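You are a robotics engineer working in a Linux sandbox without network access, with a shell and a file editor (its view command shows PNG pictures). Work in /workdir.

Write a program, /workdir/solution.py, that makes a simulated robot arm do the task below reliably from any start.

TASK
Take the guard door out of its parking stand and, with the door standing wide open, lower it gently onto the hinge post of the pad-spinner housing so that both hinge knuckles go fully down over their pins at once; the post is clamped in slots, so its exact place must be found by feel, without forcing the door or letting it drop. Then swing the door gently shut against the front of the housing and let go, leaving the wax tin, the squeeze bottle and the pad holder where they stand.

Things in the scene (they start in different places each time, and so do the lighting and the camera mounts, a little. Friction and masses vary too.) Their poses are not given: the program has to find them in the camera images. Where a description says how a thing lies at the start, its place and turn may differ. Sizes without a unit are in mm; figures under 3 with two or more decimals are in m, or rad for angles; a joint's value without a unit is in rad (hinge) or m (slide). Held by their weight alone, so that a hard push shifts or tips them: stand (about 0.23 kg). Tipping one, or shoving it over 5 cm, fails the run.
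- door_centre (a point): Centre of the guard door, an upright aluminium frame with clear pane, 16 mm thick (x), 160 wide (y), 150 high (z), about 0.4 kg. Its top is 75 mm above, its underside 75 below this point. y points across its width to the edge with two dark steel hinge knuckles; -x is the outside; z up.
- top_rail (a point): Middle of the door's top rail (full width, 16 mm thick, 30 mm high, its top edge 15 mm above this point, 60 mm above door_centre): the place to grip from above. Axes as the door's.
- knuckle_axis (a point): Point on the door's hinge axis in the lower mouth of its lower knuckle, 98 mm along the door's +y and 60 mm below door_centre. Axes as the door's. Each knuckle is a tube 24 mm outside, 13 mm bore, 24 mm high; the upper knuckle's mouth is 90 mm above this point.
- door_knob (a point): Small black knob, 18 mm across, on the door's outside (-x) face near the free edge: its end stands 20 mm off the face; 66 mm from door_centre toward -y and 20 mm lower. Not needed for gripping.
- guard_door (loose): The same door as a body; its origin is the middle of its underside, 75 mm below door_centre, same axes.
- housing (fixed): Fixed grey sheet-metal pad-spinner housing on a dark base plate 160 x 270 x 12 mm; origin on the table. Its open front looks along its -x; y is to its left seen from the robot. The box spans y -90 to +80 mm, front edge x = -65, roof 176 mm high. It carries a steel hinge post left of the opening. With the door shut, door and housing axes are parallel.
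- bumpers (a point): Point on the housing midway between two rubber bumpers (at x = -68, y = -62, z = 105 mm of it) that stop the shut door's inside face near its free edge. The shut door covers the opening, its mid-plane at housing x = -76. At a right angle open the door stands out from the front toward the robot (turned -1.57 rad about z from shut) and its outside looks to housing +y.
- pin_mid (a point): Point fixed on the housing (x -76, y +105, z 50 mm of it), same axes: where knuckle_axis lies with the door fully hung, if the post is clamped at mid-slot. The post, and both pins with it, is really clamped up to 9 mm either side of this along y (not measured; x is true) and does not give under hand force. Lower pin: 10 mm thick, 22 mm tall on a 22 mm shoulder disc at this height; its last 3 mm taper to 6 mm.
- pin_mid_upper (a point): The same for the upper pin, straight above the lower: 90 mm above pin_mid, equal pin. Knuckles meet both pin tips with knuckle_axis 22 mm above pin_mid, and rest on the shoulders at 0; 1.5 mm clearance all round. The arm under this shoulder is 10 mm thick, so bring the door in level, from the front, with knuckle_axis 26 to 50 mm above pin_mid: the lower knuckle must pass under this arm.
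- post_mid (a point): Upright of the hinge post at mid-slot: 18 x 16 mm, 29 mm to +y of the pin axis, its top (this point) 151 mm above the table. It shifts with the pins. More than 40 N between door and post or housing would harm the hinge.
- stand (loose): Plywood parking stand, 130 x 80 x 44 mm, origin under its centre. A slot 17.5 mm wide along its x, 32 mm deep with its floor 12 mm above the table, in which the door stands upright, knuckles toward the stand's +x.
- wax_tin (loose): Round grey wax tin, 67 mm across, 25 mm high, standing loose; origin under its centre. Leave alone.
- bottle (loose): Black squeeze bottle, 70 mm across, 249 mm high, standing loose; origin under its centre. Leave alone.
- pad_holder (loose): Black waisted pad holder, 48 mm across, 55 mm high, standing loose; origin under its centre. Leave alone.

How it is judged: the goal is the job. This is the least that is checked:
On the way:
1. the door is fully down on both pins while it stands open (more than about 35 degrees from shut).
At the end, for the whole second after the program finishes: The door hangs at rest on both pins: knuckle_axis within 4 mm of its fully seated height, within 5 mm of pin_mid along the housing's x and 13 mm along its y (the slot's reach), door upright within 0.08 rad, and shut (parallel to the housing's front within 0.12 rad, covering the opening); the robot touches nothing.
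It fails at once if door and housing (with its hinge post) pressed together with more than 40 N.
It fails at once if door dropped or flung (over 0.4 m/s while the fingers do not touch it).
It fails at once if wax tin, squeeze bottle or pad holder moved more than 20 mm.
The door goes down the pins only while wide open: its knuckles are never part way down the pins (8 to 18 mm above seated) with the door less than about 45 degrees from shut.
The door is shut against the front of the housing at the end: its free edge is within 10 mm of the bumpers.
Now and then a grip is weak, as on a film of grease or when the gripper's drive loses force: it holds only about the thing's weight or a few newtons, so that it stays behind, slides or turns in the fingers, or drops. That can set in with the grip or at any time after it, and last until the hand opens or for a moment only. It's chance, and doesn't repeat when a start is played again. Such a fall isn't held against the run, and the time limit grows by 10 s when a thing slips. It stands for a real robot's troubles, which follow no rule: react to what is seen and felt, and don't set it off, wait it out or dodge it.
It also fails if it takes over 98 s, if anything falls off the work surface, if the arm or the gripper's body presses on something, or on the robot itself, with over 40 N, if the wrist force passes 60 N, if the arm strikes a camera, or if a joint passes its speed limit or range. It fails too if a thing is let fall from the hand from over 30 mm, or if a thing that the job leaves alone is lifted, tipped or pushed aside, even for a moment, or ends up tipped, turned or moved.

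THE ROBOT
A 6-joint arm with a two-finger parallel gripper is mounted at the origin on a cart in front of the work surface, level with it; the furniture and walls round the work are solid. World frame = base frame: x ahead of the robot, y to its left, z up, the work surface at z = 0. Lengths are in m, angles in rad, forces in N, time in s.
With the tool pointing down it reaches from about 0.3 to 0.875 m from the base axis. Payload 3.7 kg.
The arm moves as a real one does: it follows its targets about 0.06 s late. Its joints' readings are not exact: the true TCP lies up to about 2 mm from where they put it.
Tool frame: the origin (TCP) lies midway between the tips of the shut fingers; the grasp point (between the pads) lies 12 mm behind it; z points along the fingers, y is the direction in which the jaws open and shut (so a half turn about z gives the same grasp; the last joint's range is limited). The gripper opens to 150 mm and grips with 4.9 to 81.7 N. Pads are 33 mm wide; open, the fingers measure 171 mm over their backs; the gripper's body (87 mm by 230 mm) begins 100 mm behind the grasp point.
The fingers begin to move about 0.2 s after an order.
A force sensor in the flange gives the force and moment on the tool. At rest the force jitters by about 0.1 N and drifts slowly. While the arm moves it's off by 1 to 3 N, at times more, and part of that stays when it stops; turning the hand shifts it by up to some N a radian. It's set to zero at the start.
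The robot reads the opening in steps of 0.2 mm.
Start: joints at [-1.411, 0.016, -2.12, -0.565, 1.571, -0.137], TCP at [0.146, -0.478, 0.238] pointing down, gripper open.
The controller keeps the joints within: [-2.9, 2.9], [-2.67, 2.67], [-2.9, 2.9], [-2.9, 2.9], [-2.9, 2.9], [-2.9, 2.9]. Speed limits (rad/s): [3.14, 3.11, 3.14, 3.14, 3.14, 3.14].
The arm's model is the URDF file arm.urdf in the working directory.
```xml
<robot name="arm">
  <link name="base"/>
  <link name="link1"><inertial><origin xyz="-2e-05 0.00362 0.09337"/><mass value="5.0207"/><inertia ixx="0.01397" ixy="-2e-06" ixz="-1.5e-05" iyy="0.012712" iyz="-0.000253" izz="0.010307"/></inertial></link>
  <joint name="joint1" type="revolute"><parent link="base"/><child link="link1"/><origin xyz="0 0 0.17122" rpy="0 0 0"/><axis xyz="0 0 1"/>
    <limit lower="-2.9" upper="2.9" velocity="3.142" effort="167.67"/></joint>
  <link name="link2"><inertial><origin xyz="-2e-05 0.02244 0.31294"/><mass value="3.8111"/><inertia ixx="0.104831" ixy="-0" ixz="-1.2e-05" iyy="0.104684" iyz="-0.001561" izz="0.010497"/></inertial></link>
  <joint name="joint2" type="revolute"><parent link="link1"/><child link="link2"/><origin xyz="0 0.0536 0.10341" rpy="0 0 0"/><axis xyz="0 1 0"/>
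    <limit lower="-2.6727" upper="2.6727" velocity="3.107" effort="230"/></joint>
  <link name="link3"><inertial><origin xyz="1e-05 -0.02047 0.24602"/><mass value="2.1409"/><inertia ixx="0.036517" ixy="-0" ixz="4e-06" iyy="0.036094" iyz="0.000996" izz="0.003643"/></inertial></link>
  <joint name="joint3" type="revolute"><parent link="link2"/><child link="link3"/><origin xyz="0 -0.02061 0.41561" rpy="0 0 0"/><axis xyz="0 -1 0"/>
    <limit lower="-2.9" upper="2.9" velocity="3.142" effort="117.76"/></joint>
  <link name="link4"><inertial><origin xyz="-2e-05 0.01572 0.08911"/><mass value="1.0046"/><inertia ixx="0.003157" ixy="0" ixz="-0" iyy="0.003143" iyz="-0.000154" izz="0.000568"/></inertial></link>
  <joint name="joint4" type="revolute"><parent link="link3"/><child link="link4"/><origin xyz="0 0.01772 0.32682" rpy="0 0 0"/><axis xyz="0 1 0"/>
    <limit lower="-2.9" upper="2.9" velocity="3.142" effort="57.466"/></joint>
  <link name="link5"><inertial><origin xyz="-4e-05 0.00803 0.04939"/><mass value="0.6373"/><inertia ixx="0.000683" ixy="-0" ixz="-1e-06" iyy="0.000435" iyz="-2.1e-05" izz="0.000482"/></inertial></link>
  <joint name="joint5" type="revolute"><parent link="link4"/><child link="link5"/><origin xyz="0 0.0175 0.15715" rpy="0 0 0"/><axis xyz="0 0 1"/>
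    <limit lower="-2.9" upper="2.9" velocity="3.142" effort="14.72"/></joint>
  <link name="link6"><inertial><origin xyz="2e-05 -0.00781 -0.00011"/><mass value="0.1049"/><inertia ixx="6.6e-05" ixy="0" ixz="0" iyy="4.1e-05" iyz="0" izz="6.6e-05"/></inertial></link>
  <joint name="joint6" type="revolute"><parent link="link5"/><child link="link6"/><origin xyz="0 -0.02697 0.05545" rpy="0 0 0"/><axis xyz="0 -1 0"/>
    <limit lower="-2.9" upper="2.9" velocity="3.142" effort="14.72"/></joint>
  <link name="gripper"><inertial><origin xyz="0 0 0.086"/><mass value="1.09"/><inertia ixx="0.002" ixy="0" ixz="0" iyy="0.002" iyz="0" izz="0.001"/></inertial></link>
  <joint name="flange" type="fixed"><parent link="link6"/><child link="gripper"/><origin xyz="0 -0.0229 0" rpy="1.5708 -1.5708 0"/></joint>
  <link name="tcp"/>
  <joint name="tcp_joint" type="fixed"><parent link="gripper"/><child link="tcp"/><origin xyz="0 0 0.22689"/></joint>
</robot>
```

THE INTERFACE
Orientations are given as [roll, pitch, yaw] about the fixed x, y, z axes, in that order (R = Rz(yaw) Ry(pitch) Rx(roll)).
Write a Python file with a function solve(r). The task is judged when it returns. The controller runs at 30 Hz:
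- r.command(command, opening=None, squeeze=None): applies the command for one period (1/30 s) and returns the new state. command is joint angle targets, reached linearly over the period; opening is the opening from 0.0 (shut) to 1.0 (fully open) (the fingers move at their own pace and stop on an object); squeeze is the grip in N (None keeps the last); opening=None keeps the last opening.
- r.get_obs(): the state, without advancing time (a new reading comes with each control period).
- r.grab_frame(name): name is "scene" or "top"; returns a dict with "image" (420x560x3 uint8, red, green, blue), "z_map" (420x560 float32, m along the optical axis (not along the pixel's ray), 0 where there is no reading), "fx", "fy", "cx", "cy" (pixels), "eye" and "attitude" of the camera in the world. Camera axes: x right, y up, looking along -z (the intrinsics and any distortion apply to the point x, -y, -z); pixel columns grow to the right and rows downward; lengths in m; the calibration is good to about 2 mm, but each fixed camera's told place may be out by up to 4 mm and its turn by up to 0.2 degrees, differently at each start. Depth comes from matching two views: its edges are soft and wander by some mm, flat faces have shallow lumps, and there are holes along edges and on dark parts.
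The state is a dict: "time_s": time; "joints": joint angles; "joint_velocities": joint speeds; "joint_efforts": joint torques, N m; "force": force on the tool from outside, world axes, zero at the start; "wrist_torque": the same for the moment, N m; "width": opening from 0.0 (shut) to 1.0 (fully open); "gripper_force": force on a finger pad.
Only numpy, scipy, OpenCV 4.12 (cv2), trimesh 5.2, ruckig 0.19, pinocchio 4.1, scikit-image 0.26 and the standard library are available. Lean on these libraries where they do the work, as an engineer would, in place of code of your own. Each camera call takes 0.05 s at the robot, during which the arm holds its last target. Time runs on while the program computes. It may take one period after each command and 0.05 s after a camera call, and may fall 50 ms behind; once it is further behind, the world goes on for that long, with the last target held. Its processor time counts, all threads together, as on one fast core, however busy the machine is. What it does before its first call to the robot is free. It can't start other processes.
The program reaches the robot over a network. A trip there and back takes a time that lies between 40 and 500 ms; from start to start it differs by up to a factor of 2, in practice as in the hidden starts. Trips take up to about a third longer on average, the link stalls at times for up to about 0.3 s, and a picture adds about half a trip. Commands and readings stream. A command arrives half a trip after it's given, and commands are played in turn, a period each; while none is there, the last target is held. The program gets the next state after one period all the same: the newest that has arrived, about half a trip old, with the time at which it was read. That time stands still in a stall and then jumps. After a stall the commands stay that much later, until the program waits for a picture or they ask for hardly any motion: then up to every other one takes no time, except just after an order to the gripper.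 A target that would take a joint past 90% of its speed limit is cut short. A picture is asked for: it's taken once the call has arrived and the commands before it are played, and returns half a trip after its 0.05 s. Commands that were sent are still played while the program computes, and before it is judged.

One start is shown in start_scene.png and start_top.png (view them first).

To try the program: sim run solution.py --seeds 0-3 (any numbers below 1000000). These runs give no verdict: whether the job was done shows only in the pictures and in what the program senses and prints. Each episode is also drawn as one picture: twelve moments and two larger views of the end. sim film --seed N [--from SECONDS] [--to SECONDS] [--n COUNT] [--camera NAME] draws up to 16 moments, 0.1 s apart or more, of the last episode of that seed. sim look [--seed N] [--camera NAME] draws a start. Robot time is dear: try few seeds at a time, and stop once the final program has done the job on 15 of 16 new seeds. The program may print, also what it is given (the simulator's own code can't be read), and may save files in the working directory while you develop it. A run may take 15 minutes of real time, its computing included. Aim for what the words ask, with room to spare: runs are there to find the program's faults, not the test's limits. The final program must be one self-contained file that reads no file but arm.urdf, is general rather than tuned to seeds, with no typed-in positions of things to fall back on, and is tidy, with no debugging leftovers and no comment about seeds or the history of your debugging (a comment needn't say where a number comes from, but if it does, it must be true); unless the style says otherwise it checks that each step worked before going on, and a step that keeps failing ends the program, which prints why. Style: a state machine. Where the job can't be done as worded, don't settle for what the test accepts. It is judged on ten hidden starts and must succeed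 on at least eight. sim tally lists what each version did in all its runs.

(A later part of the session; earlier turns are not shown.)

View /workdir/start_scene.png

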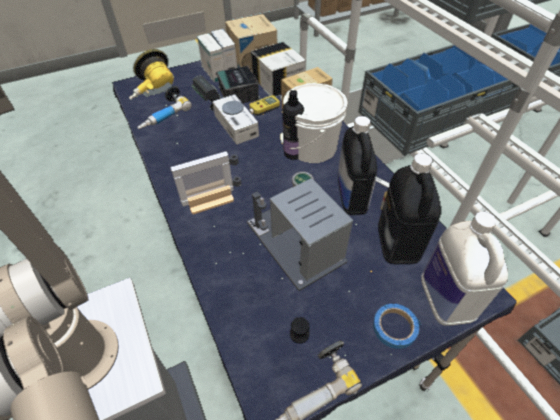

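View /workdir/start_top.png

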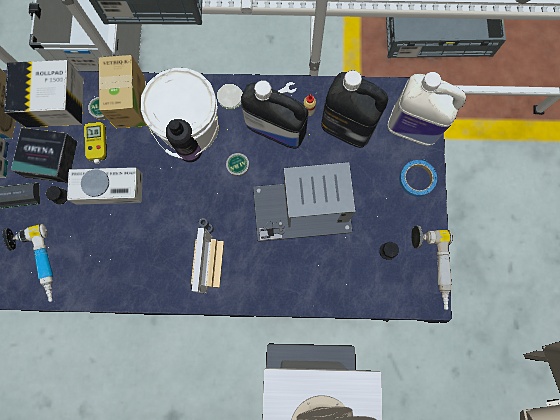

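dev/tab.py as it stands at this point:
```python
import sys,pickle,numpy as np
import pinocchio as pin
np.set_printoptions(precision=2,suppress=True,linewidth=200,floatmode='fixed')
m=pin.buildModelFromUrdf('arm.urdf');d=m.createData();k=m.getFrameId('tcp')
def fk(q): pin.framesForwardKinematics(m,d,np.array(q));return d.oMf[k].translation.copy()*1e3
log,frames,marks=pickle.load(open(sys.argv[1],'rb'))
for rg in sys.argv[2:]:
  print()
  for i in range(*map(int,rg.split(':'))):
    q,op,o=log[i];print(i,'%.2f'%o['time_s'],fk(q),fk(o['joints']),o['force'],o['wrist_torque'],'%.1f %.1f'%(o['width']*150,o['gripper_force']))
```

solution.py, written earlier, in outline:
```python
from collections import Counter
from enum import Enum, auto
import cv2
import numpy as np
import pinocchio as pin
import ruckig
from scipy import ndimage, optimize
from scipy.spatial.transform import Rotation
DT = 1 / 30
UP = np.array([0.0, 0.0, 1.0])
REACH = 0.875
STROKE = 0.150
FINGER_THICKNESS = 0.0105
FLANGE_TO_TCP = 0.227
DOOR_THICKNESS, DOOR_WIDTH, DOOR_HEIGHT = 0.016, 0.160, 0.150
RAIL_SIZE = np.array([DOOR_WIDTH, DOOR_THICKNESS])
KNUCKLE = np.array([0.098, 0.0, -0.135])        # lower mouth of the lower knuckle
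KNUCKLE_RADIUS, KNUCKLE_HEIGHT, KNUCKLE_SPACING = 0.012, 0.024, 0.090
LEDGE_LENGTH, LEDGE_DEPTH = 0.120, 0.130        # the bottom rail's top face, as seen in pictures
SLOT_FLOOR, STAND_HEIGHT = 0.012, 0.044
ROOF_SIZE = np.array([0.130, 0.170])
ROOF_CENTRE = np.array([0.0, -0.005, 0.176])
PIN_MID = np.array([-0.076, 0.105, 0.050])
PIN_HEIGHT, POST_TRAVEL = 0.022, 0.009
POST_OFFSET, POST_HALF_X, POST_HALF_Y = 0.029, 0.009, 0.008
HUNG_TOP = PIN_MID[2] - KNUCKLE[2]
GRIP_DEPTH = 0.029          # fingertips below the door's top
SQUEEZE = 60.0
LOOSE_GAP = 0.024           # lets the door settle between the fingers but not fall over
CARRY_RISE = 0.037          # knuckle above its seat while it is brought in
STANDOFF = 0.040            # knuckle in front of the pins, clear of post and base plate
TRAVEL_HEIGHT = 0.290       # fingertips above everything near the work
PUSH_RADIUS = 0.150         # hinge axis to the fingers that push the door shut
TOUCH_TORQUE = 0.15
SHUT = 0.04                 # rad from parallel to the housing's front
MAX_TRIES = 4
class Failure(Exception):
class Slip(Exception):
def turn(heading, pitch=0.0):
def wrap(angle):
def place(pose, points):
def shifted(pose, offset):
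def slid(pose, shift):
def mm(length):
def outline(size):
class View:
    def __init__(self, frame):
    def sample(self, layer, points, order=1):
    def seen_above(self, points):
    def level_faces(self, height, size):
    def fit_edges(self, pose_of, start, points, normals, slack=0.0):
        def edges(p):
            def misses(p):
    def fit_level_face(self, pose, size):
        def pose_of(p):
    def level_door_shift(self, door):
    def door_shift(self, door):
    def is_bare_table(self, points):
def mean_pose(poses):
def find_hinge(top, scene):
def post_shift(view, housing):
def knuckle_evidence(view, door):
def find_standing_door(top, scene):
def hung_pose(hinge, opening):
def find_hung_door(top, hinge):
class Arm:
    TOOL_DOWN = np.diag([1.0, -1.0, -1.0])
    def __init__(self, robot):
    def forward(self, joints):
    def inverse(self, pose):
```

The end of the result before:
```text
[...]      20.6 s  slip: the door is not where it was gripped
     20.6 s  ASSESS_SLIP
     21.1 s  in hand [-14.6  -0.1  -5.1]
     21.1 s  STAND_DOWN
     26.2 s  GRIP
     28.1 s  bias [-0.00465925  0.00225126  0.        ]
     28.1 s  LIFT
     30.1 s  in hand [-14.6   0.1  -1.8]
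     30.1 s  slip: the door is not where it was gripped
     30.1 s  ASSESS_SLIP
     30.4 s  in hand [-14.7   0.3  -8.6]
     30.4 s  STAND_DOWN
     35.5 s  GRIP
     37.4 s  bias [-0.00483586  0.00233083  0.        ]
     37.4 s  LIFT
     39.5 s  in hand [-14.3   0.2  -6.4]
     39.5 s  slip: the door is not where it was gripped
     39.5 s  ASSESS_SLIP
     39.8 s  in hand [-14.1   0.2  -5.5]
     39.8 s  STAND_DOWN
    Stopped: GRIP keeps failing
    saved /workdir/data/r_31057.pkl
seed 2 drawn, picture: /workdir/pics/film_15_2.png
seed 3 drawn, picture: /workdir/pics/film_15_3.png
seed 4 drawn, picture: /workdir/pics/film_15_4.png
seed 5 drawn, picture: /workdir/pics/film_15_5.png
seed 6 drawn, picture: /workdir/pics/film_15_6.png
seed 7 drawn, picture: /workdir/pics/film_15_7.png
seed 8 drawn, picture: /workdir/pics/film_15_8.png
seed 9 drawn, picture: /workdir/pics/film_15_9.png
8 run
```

```bash
cd /workdir; python - <<'E'
import pickle,cv2,numpy as np
log,fr,m=pickle.load(open('/workdir/data/r_31057.pkl','rb'))
ims=[cv2.resize(f['image'][110:290,100:300,::-1],None,fx=3,fy=3,interpolation=cv2.INTER_CUBIC) for f in fr if f['name']=='scene'][1:]
cv2.imwrite('/workdir/pics/z1.png',np.vstack([np.hstack(ims[:4]),np.hstack(ims[4:8])]))
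E
python dev/tab.py data/r_34078.pkl 170:200:1 200:400:10
```

View /workdir/pics/z1.png

```text

170 6.38 [511.87 280.75 133.00] [511.83 280.72 132.96] [-1.87  0.39 -0.25] [ 0.02  0.03 -0.00] 36.0 0.0
171 6.42 [511.87 280.75 133.00] [511.83 280.72 132.96] [-1.92  0.58 -0.63] [ 0.02  0.03 -0.00] 36.0 0.0
172 6.45 [511.87 280.75 133.00] [511.83 280.72 132.96] [-2.22  0.50 -0.14] [ 0.02  0.03 -0.01] 36.0 0.0
173 6.48 [511.87 280.75 133.00] [511.83 280.72 132.96] [-2.16  0.61 -0.20] [0.02 0.02 0.00] 36.0 0.0
174 6.52 [511.87 280.75 133.00] [511.83 280.72 132.97] [-2.27  0.37 -0.16] [0.02 0.02 0.00] 36.0 0.0
175 6.54 [511.87 280.75 133.00] [511.83 280.73 132.97] [-1.97  0.60 -0.36] [0.01 0.03 0.00] 36.0 0.0
176 6.58 [511.87 280.75 133.00] [511.83 280.72 132.97] [-1.90  0.67 -0.47] [ 0.02  0.03 -0.00] 36.0 0.0
177 6.61 [511.87 280.75 133.00] [511.83 280.73 132.97] [-2.09  0.58 -0.60] [0.02 0.03 0.01] 34.7 0.0
178 6.67 [511.87 280.75 133.00] [511.84 280.73 132.97] [-1.68  0.41  0.02] [ 0.02  0.02 -0.00] 27.7 0.0
179 6.70 [511.87 280.75 133.00] [511.84 280.73 132.97] [-2.06  0.31  0.00] [ 0.03  0.02 -0.01] 22.4 0.2
180 6.73 [511.87 280.75 133.00] [511.87 280.83 133.03] [-1.59  1.39 -0.17] [ 0.13  0.01 -0.00] 16.8 0.1
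181 6.77 [511.87 280.75 133.00] [511.77 280.85 132.96] [-5.41 -1.85  2.07] [-0.60  0.72 -0.04] 15.8 59.6
182 7.17 [511.87 280.75 133.01] [511.84 280.97 133.06] [-3.34 -0.19 -0.30] [-0.11  0.24 -0.03] 16.0 16.7
183 7.62 [511.87 280.75 133.02] [511.84 280.97 133.06] [-2.92 -0.27 -0.47] [-0.10  0.24 -0.03] 16.0 16.7
184 7.67 [511.87 280.75 133.08] [511.84 280.97 133.06] [-3.00  0.04 -0.18] [-0.10  0.24 -0.04] 16.0 16.7
185 7.71 [511.86 280.75 133.26] [511.84 280.97 133.06] [-3.21 -0.05  0.03] [-0.11  0.24 -0.03] 16.0 16.7
186 7.72 [511.86 280.75 133.59] [511.84 280.97 133.06] [-3.26 -0.21 -0.23] [-0.11  0.24 -0.03] 16.0 16.7
187 7.76 [511.85 280.75 134.13] [511.84 280.97 133.06] [-3.07 -0.17 -0.08] [-0.11  0.24 -0.03] 16.0 16.7
188 7.79 [511.84 280.75 134.83] [511.84 280.97 133.06] [-3.01 -0.04 -0.49] [-0.10  0.24 -0.03] 16.0 16.7
189 7.85 [511.83 280.76 135.64] [511.84 280.97 133.06] [-2.89 -0.06 -0.27] [-0.11  0.24 -0.03] 16.0 16.7
190 7.88 [511.82 280.76 136.51] [511.84 280.97 133.06] [-3.07 -0.30  0.12] [-0.10  0.24 -0.03] 16.0 16.7
191 7.91 [511.80 280.76 137.38] [511.84 280.97 133.06] [-2.89 -0.21 -0.16] [-0.11  0.24 -0.03] 16.0 16.7
192 7.93 [511.79 280.77 138.19] [511.84 280.97 133.07] [-2.70 -0.29 -0.47] [-0.09  0.21 -0.03] 16.0 16.7
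193 7.97 [511.78 280.77 138.89] [511.83 280.95 133.10] [-2.23 -0.17 -2.06] [-0.13  0.10 -0.02] 16.0 16.7
194 8.00 [511.77 280.77 139.43] [511.85 280.94 133.24] [-2.44 -0.09 -1.83] [-0.13  0.06 -0.03] 16.0 16.7
195 8.04 [511.77 280.77 139.77] [511.75 280.91 133.52] [-2.10  0.22 -1.91] [-0.03 -0.01 -0.02] 16.0 16.7
196 8.07 [511.77 280.77 139.94] [511.64 280.88 133.94] [-2.00  0.34 -2.20] [ 0.11 -0.01 -0.03] 16.0 16.7
197 8.10 [511.77 280.77 140.00] [511.60 280.88 134.43] [-1.97  0.55 -2.57] [ 0.17 -0.02 -0.02] 16.0 16.7
198 8.12 [511.77 280.77 140.01] [511.58 280.93 135.06] [-2.11  0.06 -2.20] [ 0.11  0.01 -0.02] 16.0 16.7
199 8.16 [511.77 280.77 140.01] [511.62 280.98 136.04] [-2.32  0.20 -2.91] [ 0.03  0.04 -0.03] 16.0 16.7

200 8.19 [511.77 280.77 140.01] [511.67 281.03 137.09] [-2.36 -0.76 -2.61] [-0.05  0.05 -0.03] 16.0 16.7
210 8.49 [511.77 280.77 140.01] [511.88 281.22 140.64] [-3.05 -0.23 -1.34] [-0.16  0.22 -0.01] 16.0 16.7
220 8.89 [511.77 280.77 140.01] [511.94 281.08 140.62] [-3.14  0.57 -0.11] [-0.01  0.30  0.00] 16.0 16.7
230 9.19 [511.77 280.77 140.01] [511.98 281.02 140.54] [-2.43  0.18  0.70] [0.01 0.06 0.01] 16.0 16.7
240 9.54 [511.77 280.77 140.01] [511.94 280.96 140.24] [-2.29  0.72  0.45] [ 0.11 -0.03  0.02] 16.0 16.7
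250 9.89 [511.77 280.77 139.81] [511.94 280.95 140.19] [-2.28  0.65  1.07] [ 0.12 -0.02  0.01] 16.0 16.7
260 10.21 [511.77 280.77 138.69] [511.78 280.91 139.60] [-1.92  1.07  1.00] [ 0.29 -0.09  0.01] 16.0 16.7
270 10.53 [511.77 280.77 137.48] [511.72 280.91 138.51] [-2.29  1.23  1.03] [ 0.29 -0.05  0.01] 16.0 16.7
280 10.88 [511.77 280.77 136.22] [511.81 280.82 137.25] [-1.98  1.29  1.21] [ 0.41 -0.05  0.01] 16.0 16.7
290 11.22 [511.77 280.77 134.98] [511.83 280.79 136.00] [-2.06  1.48  1.04] [ 0.44 -0.07  0.02] 16.0 16.7
300 11.56 [511.77 280.77 133.58] [511.83 280.75 134.65] [-2.01  1.68  0.76] [ 0.48 -0.10  0.01] 16.0 16.7
310 11.87 [511.77 280.77 132.41] [511.79 280.74 133.57] [-1.74  1.48  0.87] [ 0.50 -0.11  0.01] 16.0 16.7
320 12.19 [511.77 280.77 131.30] [511.81 280.72 132.32] [-1.61  1.87  1.45] [ 0.51 -0.13  0.01] 16.0 16.7
330 12.54 [511.77 280.77 130.12] [511.81 280.73 131.08] [-1.81  2.27  1.28] [ 0.51 -0.12  0.01] 16.0 16.7
340 12.85 [511.77 280.77 128.94] [511.82 280.73 130.05] [-1.95  1.64  1.15] [ 0.52 -0.08  0.01] 16.0 16.7
350 13.20 [511.77 280.77 127.70] [511.79 280.72 128.85] [-2.08  1.98  1.36] [ 0.54 -0.07  0.01] 16.0 16.7
360 13.53 [511.77 280.77 126.38] [511.75 280.70 127.56] [-1.72  1.89  1.16] [ 0.50 -0.06  0.01] 16.0 16.7
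370 13.88 [511.77 280.77 126.01] [511.74 280.69 126.18] [-1.99  2.00  1.31] [ 0.43 -0.06  0.01] 16.0 16.7
380 14.22 [511.77 280.77 126.01] [511.77 280.70 125.95] [-2.20  2.03  1.44] [ 0.41 -0.10  0.01] 16.0 16.7
390 14.93 [511.81 280.76 128.64] [511.47 280.54 125.56] [-2.32  0.39 -0.21] [ 0.01  0.03 -0.00] 24.0 0.0
```

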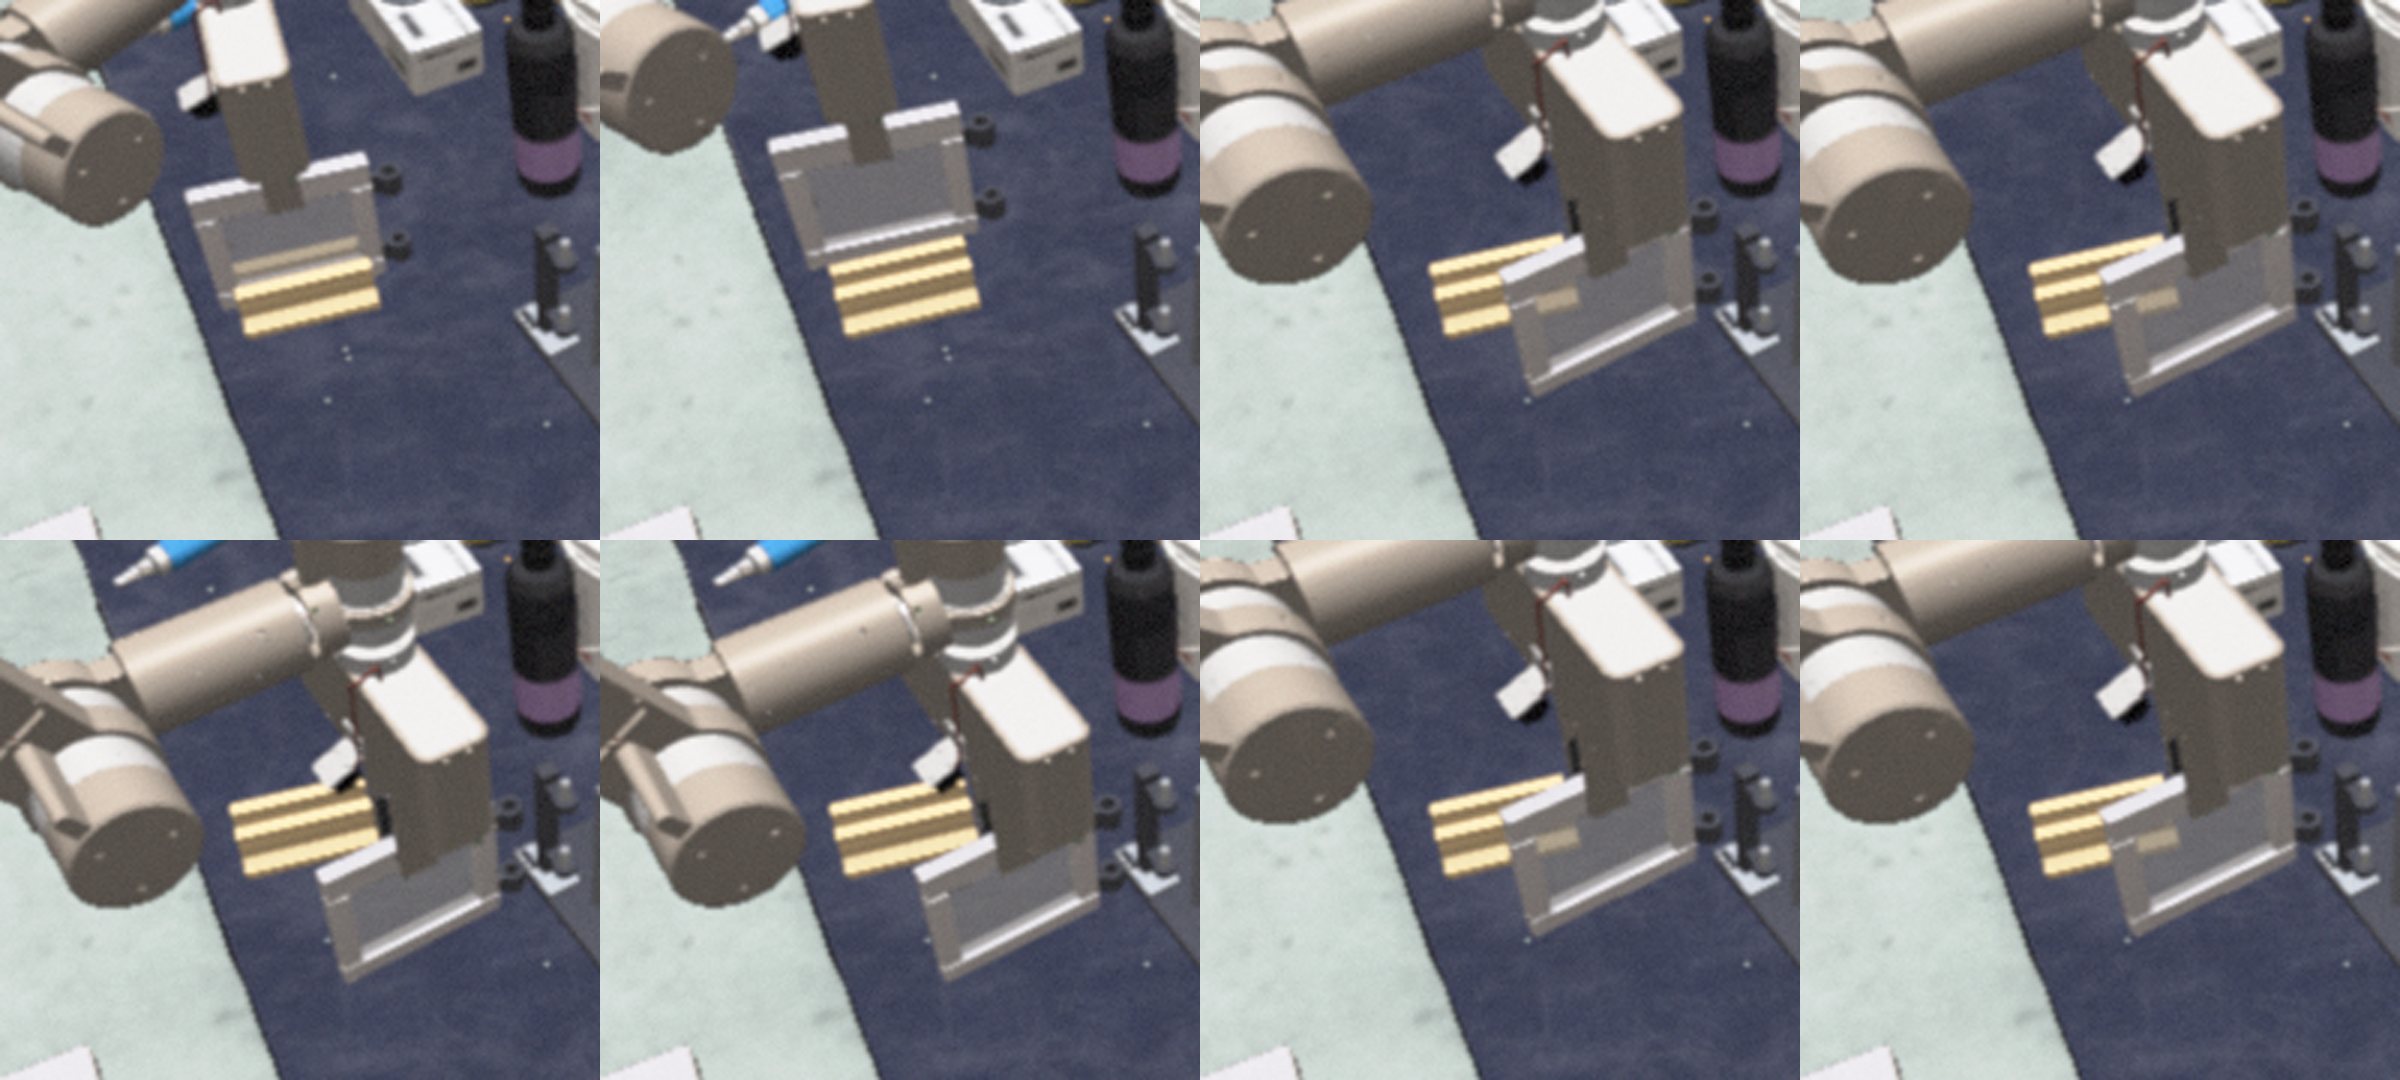

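```bash
cd /workdir; cat > dev/shut.py <<'E'
import sys;sys.path[:0]=['/workdir']
from solution import *
import pickle
ims=[]
for p in sys.argv[1:]:
    log,fr,m=pickle.load(open(p,'rb'));T=[View(f) for f in fr if f['name']=='top']
    if len(T)<2: continue
    t=T[0];h=find_hinge(t,View(fr[1]));roof=np.r_[place(h,ROOF_CENTRE-PIN_MID),h[3:]];roof,_=t.fit_level_face(roof,ROOF_SIZE);H=np.r_[place(roof,-ROOF_CENTRE),roof[3:]]
    X,Y=np.meshgrid(np.arange(-.05,-.115,-.0003),np.arange(.14,-.10,-.0003),indexing='ij')
    im=np.stack([T[-1].sample(T[-1].frame['image'][...,c].astype(float),place(H,np.stack([X,Y,X*0+.183],-1)),3) for c in(2,1,0)],-1).clip(0,255).astype(np.uint8).copy()
    for x in(-.068,-.084): cv2.line(im,(640,int((-.05-x)/.0003)),(800,int((-.05-x)/.0003)),(0,0,255));cv2.line(im,(120,int((-.05-x)/.0003)),(220,int((-.05-x)/.0003)),(0,0,255))
    ims.append(im)
ims=ims[:8]
cv2.imwrite('pics/z1.png',np.hstack([np.vstack(ims[:len(ims)//2]),np.vstack(ims[len(ims)//2:len(ims)//2*2])]))
E
python dev/shut.py data/r_*.pkl; python dev/tab.py data/r_34200.pkl 1200:1290:2
```

View /workdir/pics/z1.png

```text

1200 42.38 [446.33 -98.64 165.00] [445.60 -98.57 165.04] [-8.19 -2.30 -0.22] [-0.02  0.21  0.11] 0.5 0.0
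1202 42.45 [446.50 -98.66 165.00] [445.62 -98.58 165.01] [-8.54 -2.40 -0.27] [-0.02  0.23  0.11] 0.5 0.1
1204 42.49 [446.54 -98.66 165.00] [445.67 -98.57 164.97] [-8.32 -2.22 -0.03] [-0.03  0.21  0.11] 0.5 0.1
1206 42.58 [446.59 -98.67 165.00] [445.76 -98.57 164.95] [-8.58 -2.06 -0.11] [-0.03  0.23  0.11] 0.5 0.1
1208 42.63 [446.76 -98.69 165.00] [446.00 -98.59 164.93] [-8.08 -2.41  0.16] [-0.04  0.23  0.11] 0.5 0.1
1210 42.72 [447.09 -98.73 165.00] [446.49 -98.66 164.96] [-8.07 -2.38 -0.40] [-0.04  0.20  0.11] 0.5 0.0
1212 42.78 [447.46 -98.77 165.00] [446.60 -98.68 164.95] [-8.15 -2.23 -0.18] [-0.04  0.23  0.10] 0.5 0.1
1214 42.84 [447.52 -98.77 165.00] [446.66 -98.67 164.95] [-8.50 -2.42 -0.04] [-0.05  0.23  0.11] 0.5 0.1
1216 42.92 [447.65 -98.79 165.00] [447.00 -98.72 164.99] [-8.44 -2.35 -0.49] [-0.04  0.22  0.11] 0.5 0.1
1218 42.98 [448.05 -98.83 165.00] [447.34 -98.75 164.99] [-8.06 -2.19 -0.27] [-0.04  0.22  0.11] 0.5 0.0
1220 43.05 [448.39 -98.87 165.00] [447.58 -98.79 164.99] [-8.29 -2.19  0.08] [-0.04  0.22  0.11] 0.5 0.0
1222 43.11 [448.50 -98.88 165.00] [447.63 -98.79 164.98] [-8.02 -2.16 -0.15] [-0.04  0.23  0.11] 0.5 0.1
1224 43.18 [448.60 -98.89 165.00] [447.92 -98.82 165.00] [-7.79 -2.18 -0.40] [-0.03  0.23  0.11] 0.5 0.1
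1226 43.24 [449.00 -98.94 165.00] [448.26 -98.85 165.00] [-8.08 -1.84  0.13] [-0.04  0.21  0.10] 0.5 0.1
1228 43.29 [449.24 -98.96 165.00] [448.49 -98.89 165.01] [-8.23 -1.93 -0.51] [-0.04  0.21  0.11] 0.5 0.0
1230 43.36 [449.47 -98.99 165.00] [448.58 -98.90 164.99] [-8.31 -1.89 -0.21] [-0.03  0.22  0.11] 0.5 0.1
1232 43.36 [449.47 -98.99 165.00] [448.58 -98.90 164.99] [-8.31 -1.89 -0.21] [-0.03  0.22  0.11] 0.5 0.1
1234 43.36 [449.47 -98.99 165.00] [448.58 -98.90 164.99] [-8.31 -1.89 -0.21] [-0.03  0.22  0.11] 0.5 0.1
1236 43.36 [449.47 -98.99 165.00] [448.58 -98.90 164.99] [-8.31 -1.89 -0.21] [-0.03  0.22  0.11] 0.5 0.1
1238 43.60 [449.67 -99.01 165.00] [449.31 -98.98 165.01] [-8.45 -1.84 -0.53] [-0.04  0.21  0.10] 0.5 0.0
1240 43.71 [450.07 -99.05 165.00] [449.32 -98.98 165.00] [-8.73 -1.96 -0.85] [-0.03  0.22  0.11] 0.5 0.1
1242 43.78 [450.23 -99.07 165.00] [449.41 -99.02 165.00] [-8.17 -1.69 -0.68] [-0.02  0.22  0.11] 0.5 0.1
1244 43.85 [450.36 -99.09 165.00] [449.48 -99.04 165.00] [-8.14 -2.00 -0.33] [-0.01  0.21  0.11] 0.5 0.0
1246 43.89 [450.40 -99.09 165.00] [449.51 -99.03 165.00] [-8.63 -2.16 -0.32] [-0.03  0.23  0.11] 0.5 0.1
1248 43.98 [450.53 -99.10 165.00] [449.91 -99.03 165.00] [-8.52 -1.90 -0.96] [-0.04  0.22  0.10] 0.5 0.1
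1250 44.02 [450.93 -99.15 165.00] [450.21 -99.06 165.01] [-8.47 -1.92 -0.72] [-0.04  0.22  0.11] 0.5 0.1
1252 44.09 [451.26 -99.18 165.00] [450.45 -99.09 165.00] [-8.22 -1.84 -0.32] [-0.03  0.21  0.10] 0.5 0.0
1254 44.18 [451.36 -99.20 165.00] [450.52 -99.09 164.98] [-8.29 -1.72 -0.42] [-0.03  0.24  0.10] 0.5 0.1
1256 44.25 [451.55 -99.22 165.00] [450.84 -99.12 165.01] [-7.97 -2.04 -0.02] [-0.03  0.21  0.10] 0.5 0.0
1258 44.31 [451.93 -99.26 165.00] [451.17 -99.17 165.00] [-7.73 -2.21 -0.26] [-0.04  0.19  0.10] 0.5 0.0
1260 44.34 [452.07 -99.27 165.00] [451.33 -99.19 165.01] [-8.17 -2.00  0.30] [-0.04  0.20  0.10] 0.5 0.0
1262 44.44 [452.30 -99.30 165.00] [451.48 -99.21 164.98] [-8.08 -1.96 -0.07] [-0.03  0.22  0.10] 0.5 0.1
1264 44.49 [452.40 -99.31 165.00] [451.60 -99.22 164.98] [-8.31 -2.31  0.11] [-0.03  0.23  0.10] 0.5 0.1
1266 44.58 [452.63 -99.34 165.00] [452.00 -99.27 165.00] [-7.87 -2.01 -0.41] [-0.04  0.21  0.10] 0.5 0.0
1268 44.60 [452.99 -99.37 165.00] [452.09 -99.28 165.00] [-7.80 -2.11 -0.23] [-0.03  0.21  0.11] 0.5 0.0
1270 44.72 [453.08 -99.39 165.00] [452.39 -99.31 164.99] [-7.95 -2.22 -0.58] [-0.04  0.22  0.11] 0.5 0.1
1272 44.77 [453.32 -99.41 165.00] [452.48 -99.32 164.99] [-8.12 -1.84 -0.41] [-0.05  0.22  0.11] 0.5 0.1
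1274 44.85 [453.48 -99.43 165.00] [452.78 -99.35 165.00] [-7.98 -1.98 -0.27] [-0.03  0.21  0.11] 0.5 0.1
1276 44.92 [453.87 -99.47 165.00] [453.06 -99.39 165.01] [-8.18 -2.03 -0.42] [-0.04  0.21  0.11] 0.5 0.0
1278 44.96 [454.01 -99.49 165.00] [453.14 -99.40 165.00] [-8.07 -2.13 -0.47] [-0.05  0.23  0.11] 0.5 0.1
1280 45.02 [454.15 -99.50 165.00] [453.39 -99.42 165.00] [-8.19 -2.48 -0.25] [-0.04  0.20  0.11] 0.5 0.0
1282 45.08 [454.34 -99.52 165.00] [453.59 -99.44 165.00] [-7.93 -2.19 -0.26] [-0.05  0.22  0.11] 0.5 0.0
1284 45.17 [454.68 -99.56 165.00] [453.98 -99.49 165.00] [-7.95 -2.32 -0.64] [-0.05  0.21  0.10] 0.5 0.1
1286 45.20 [454.88 -99.58 165.00] [454.06 -99.50 165.00] [-7.94 -2.09 -0.32] [-0.04  0.21  0.11] 0.5 0.0
1288 45.31 [454.98 -99.59 165.00] [454.22 -99.51 164.99] [-8.22 -2.00 -0.30] [-0.04  0.21  0.10] 0.5 0.0
```

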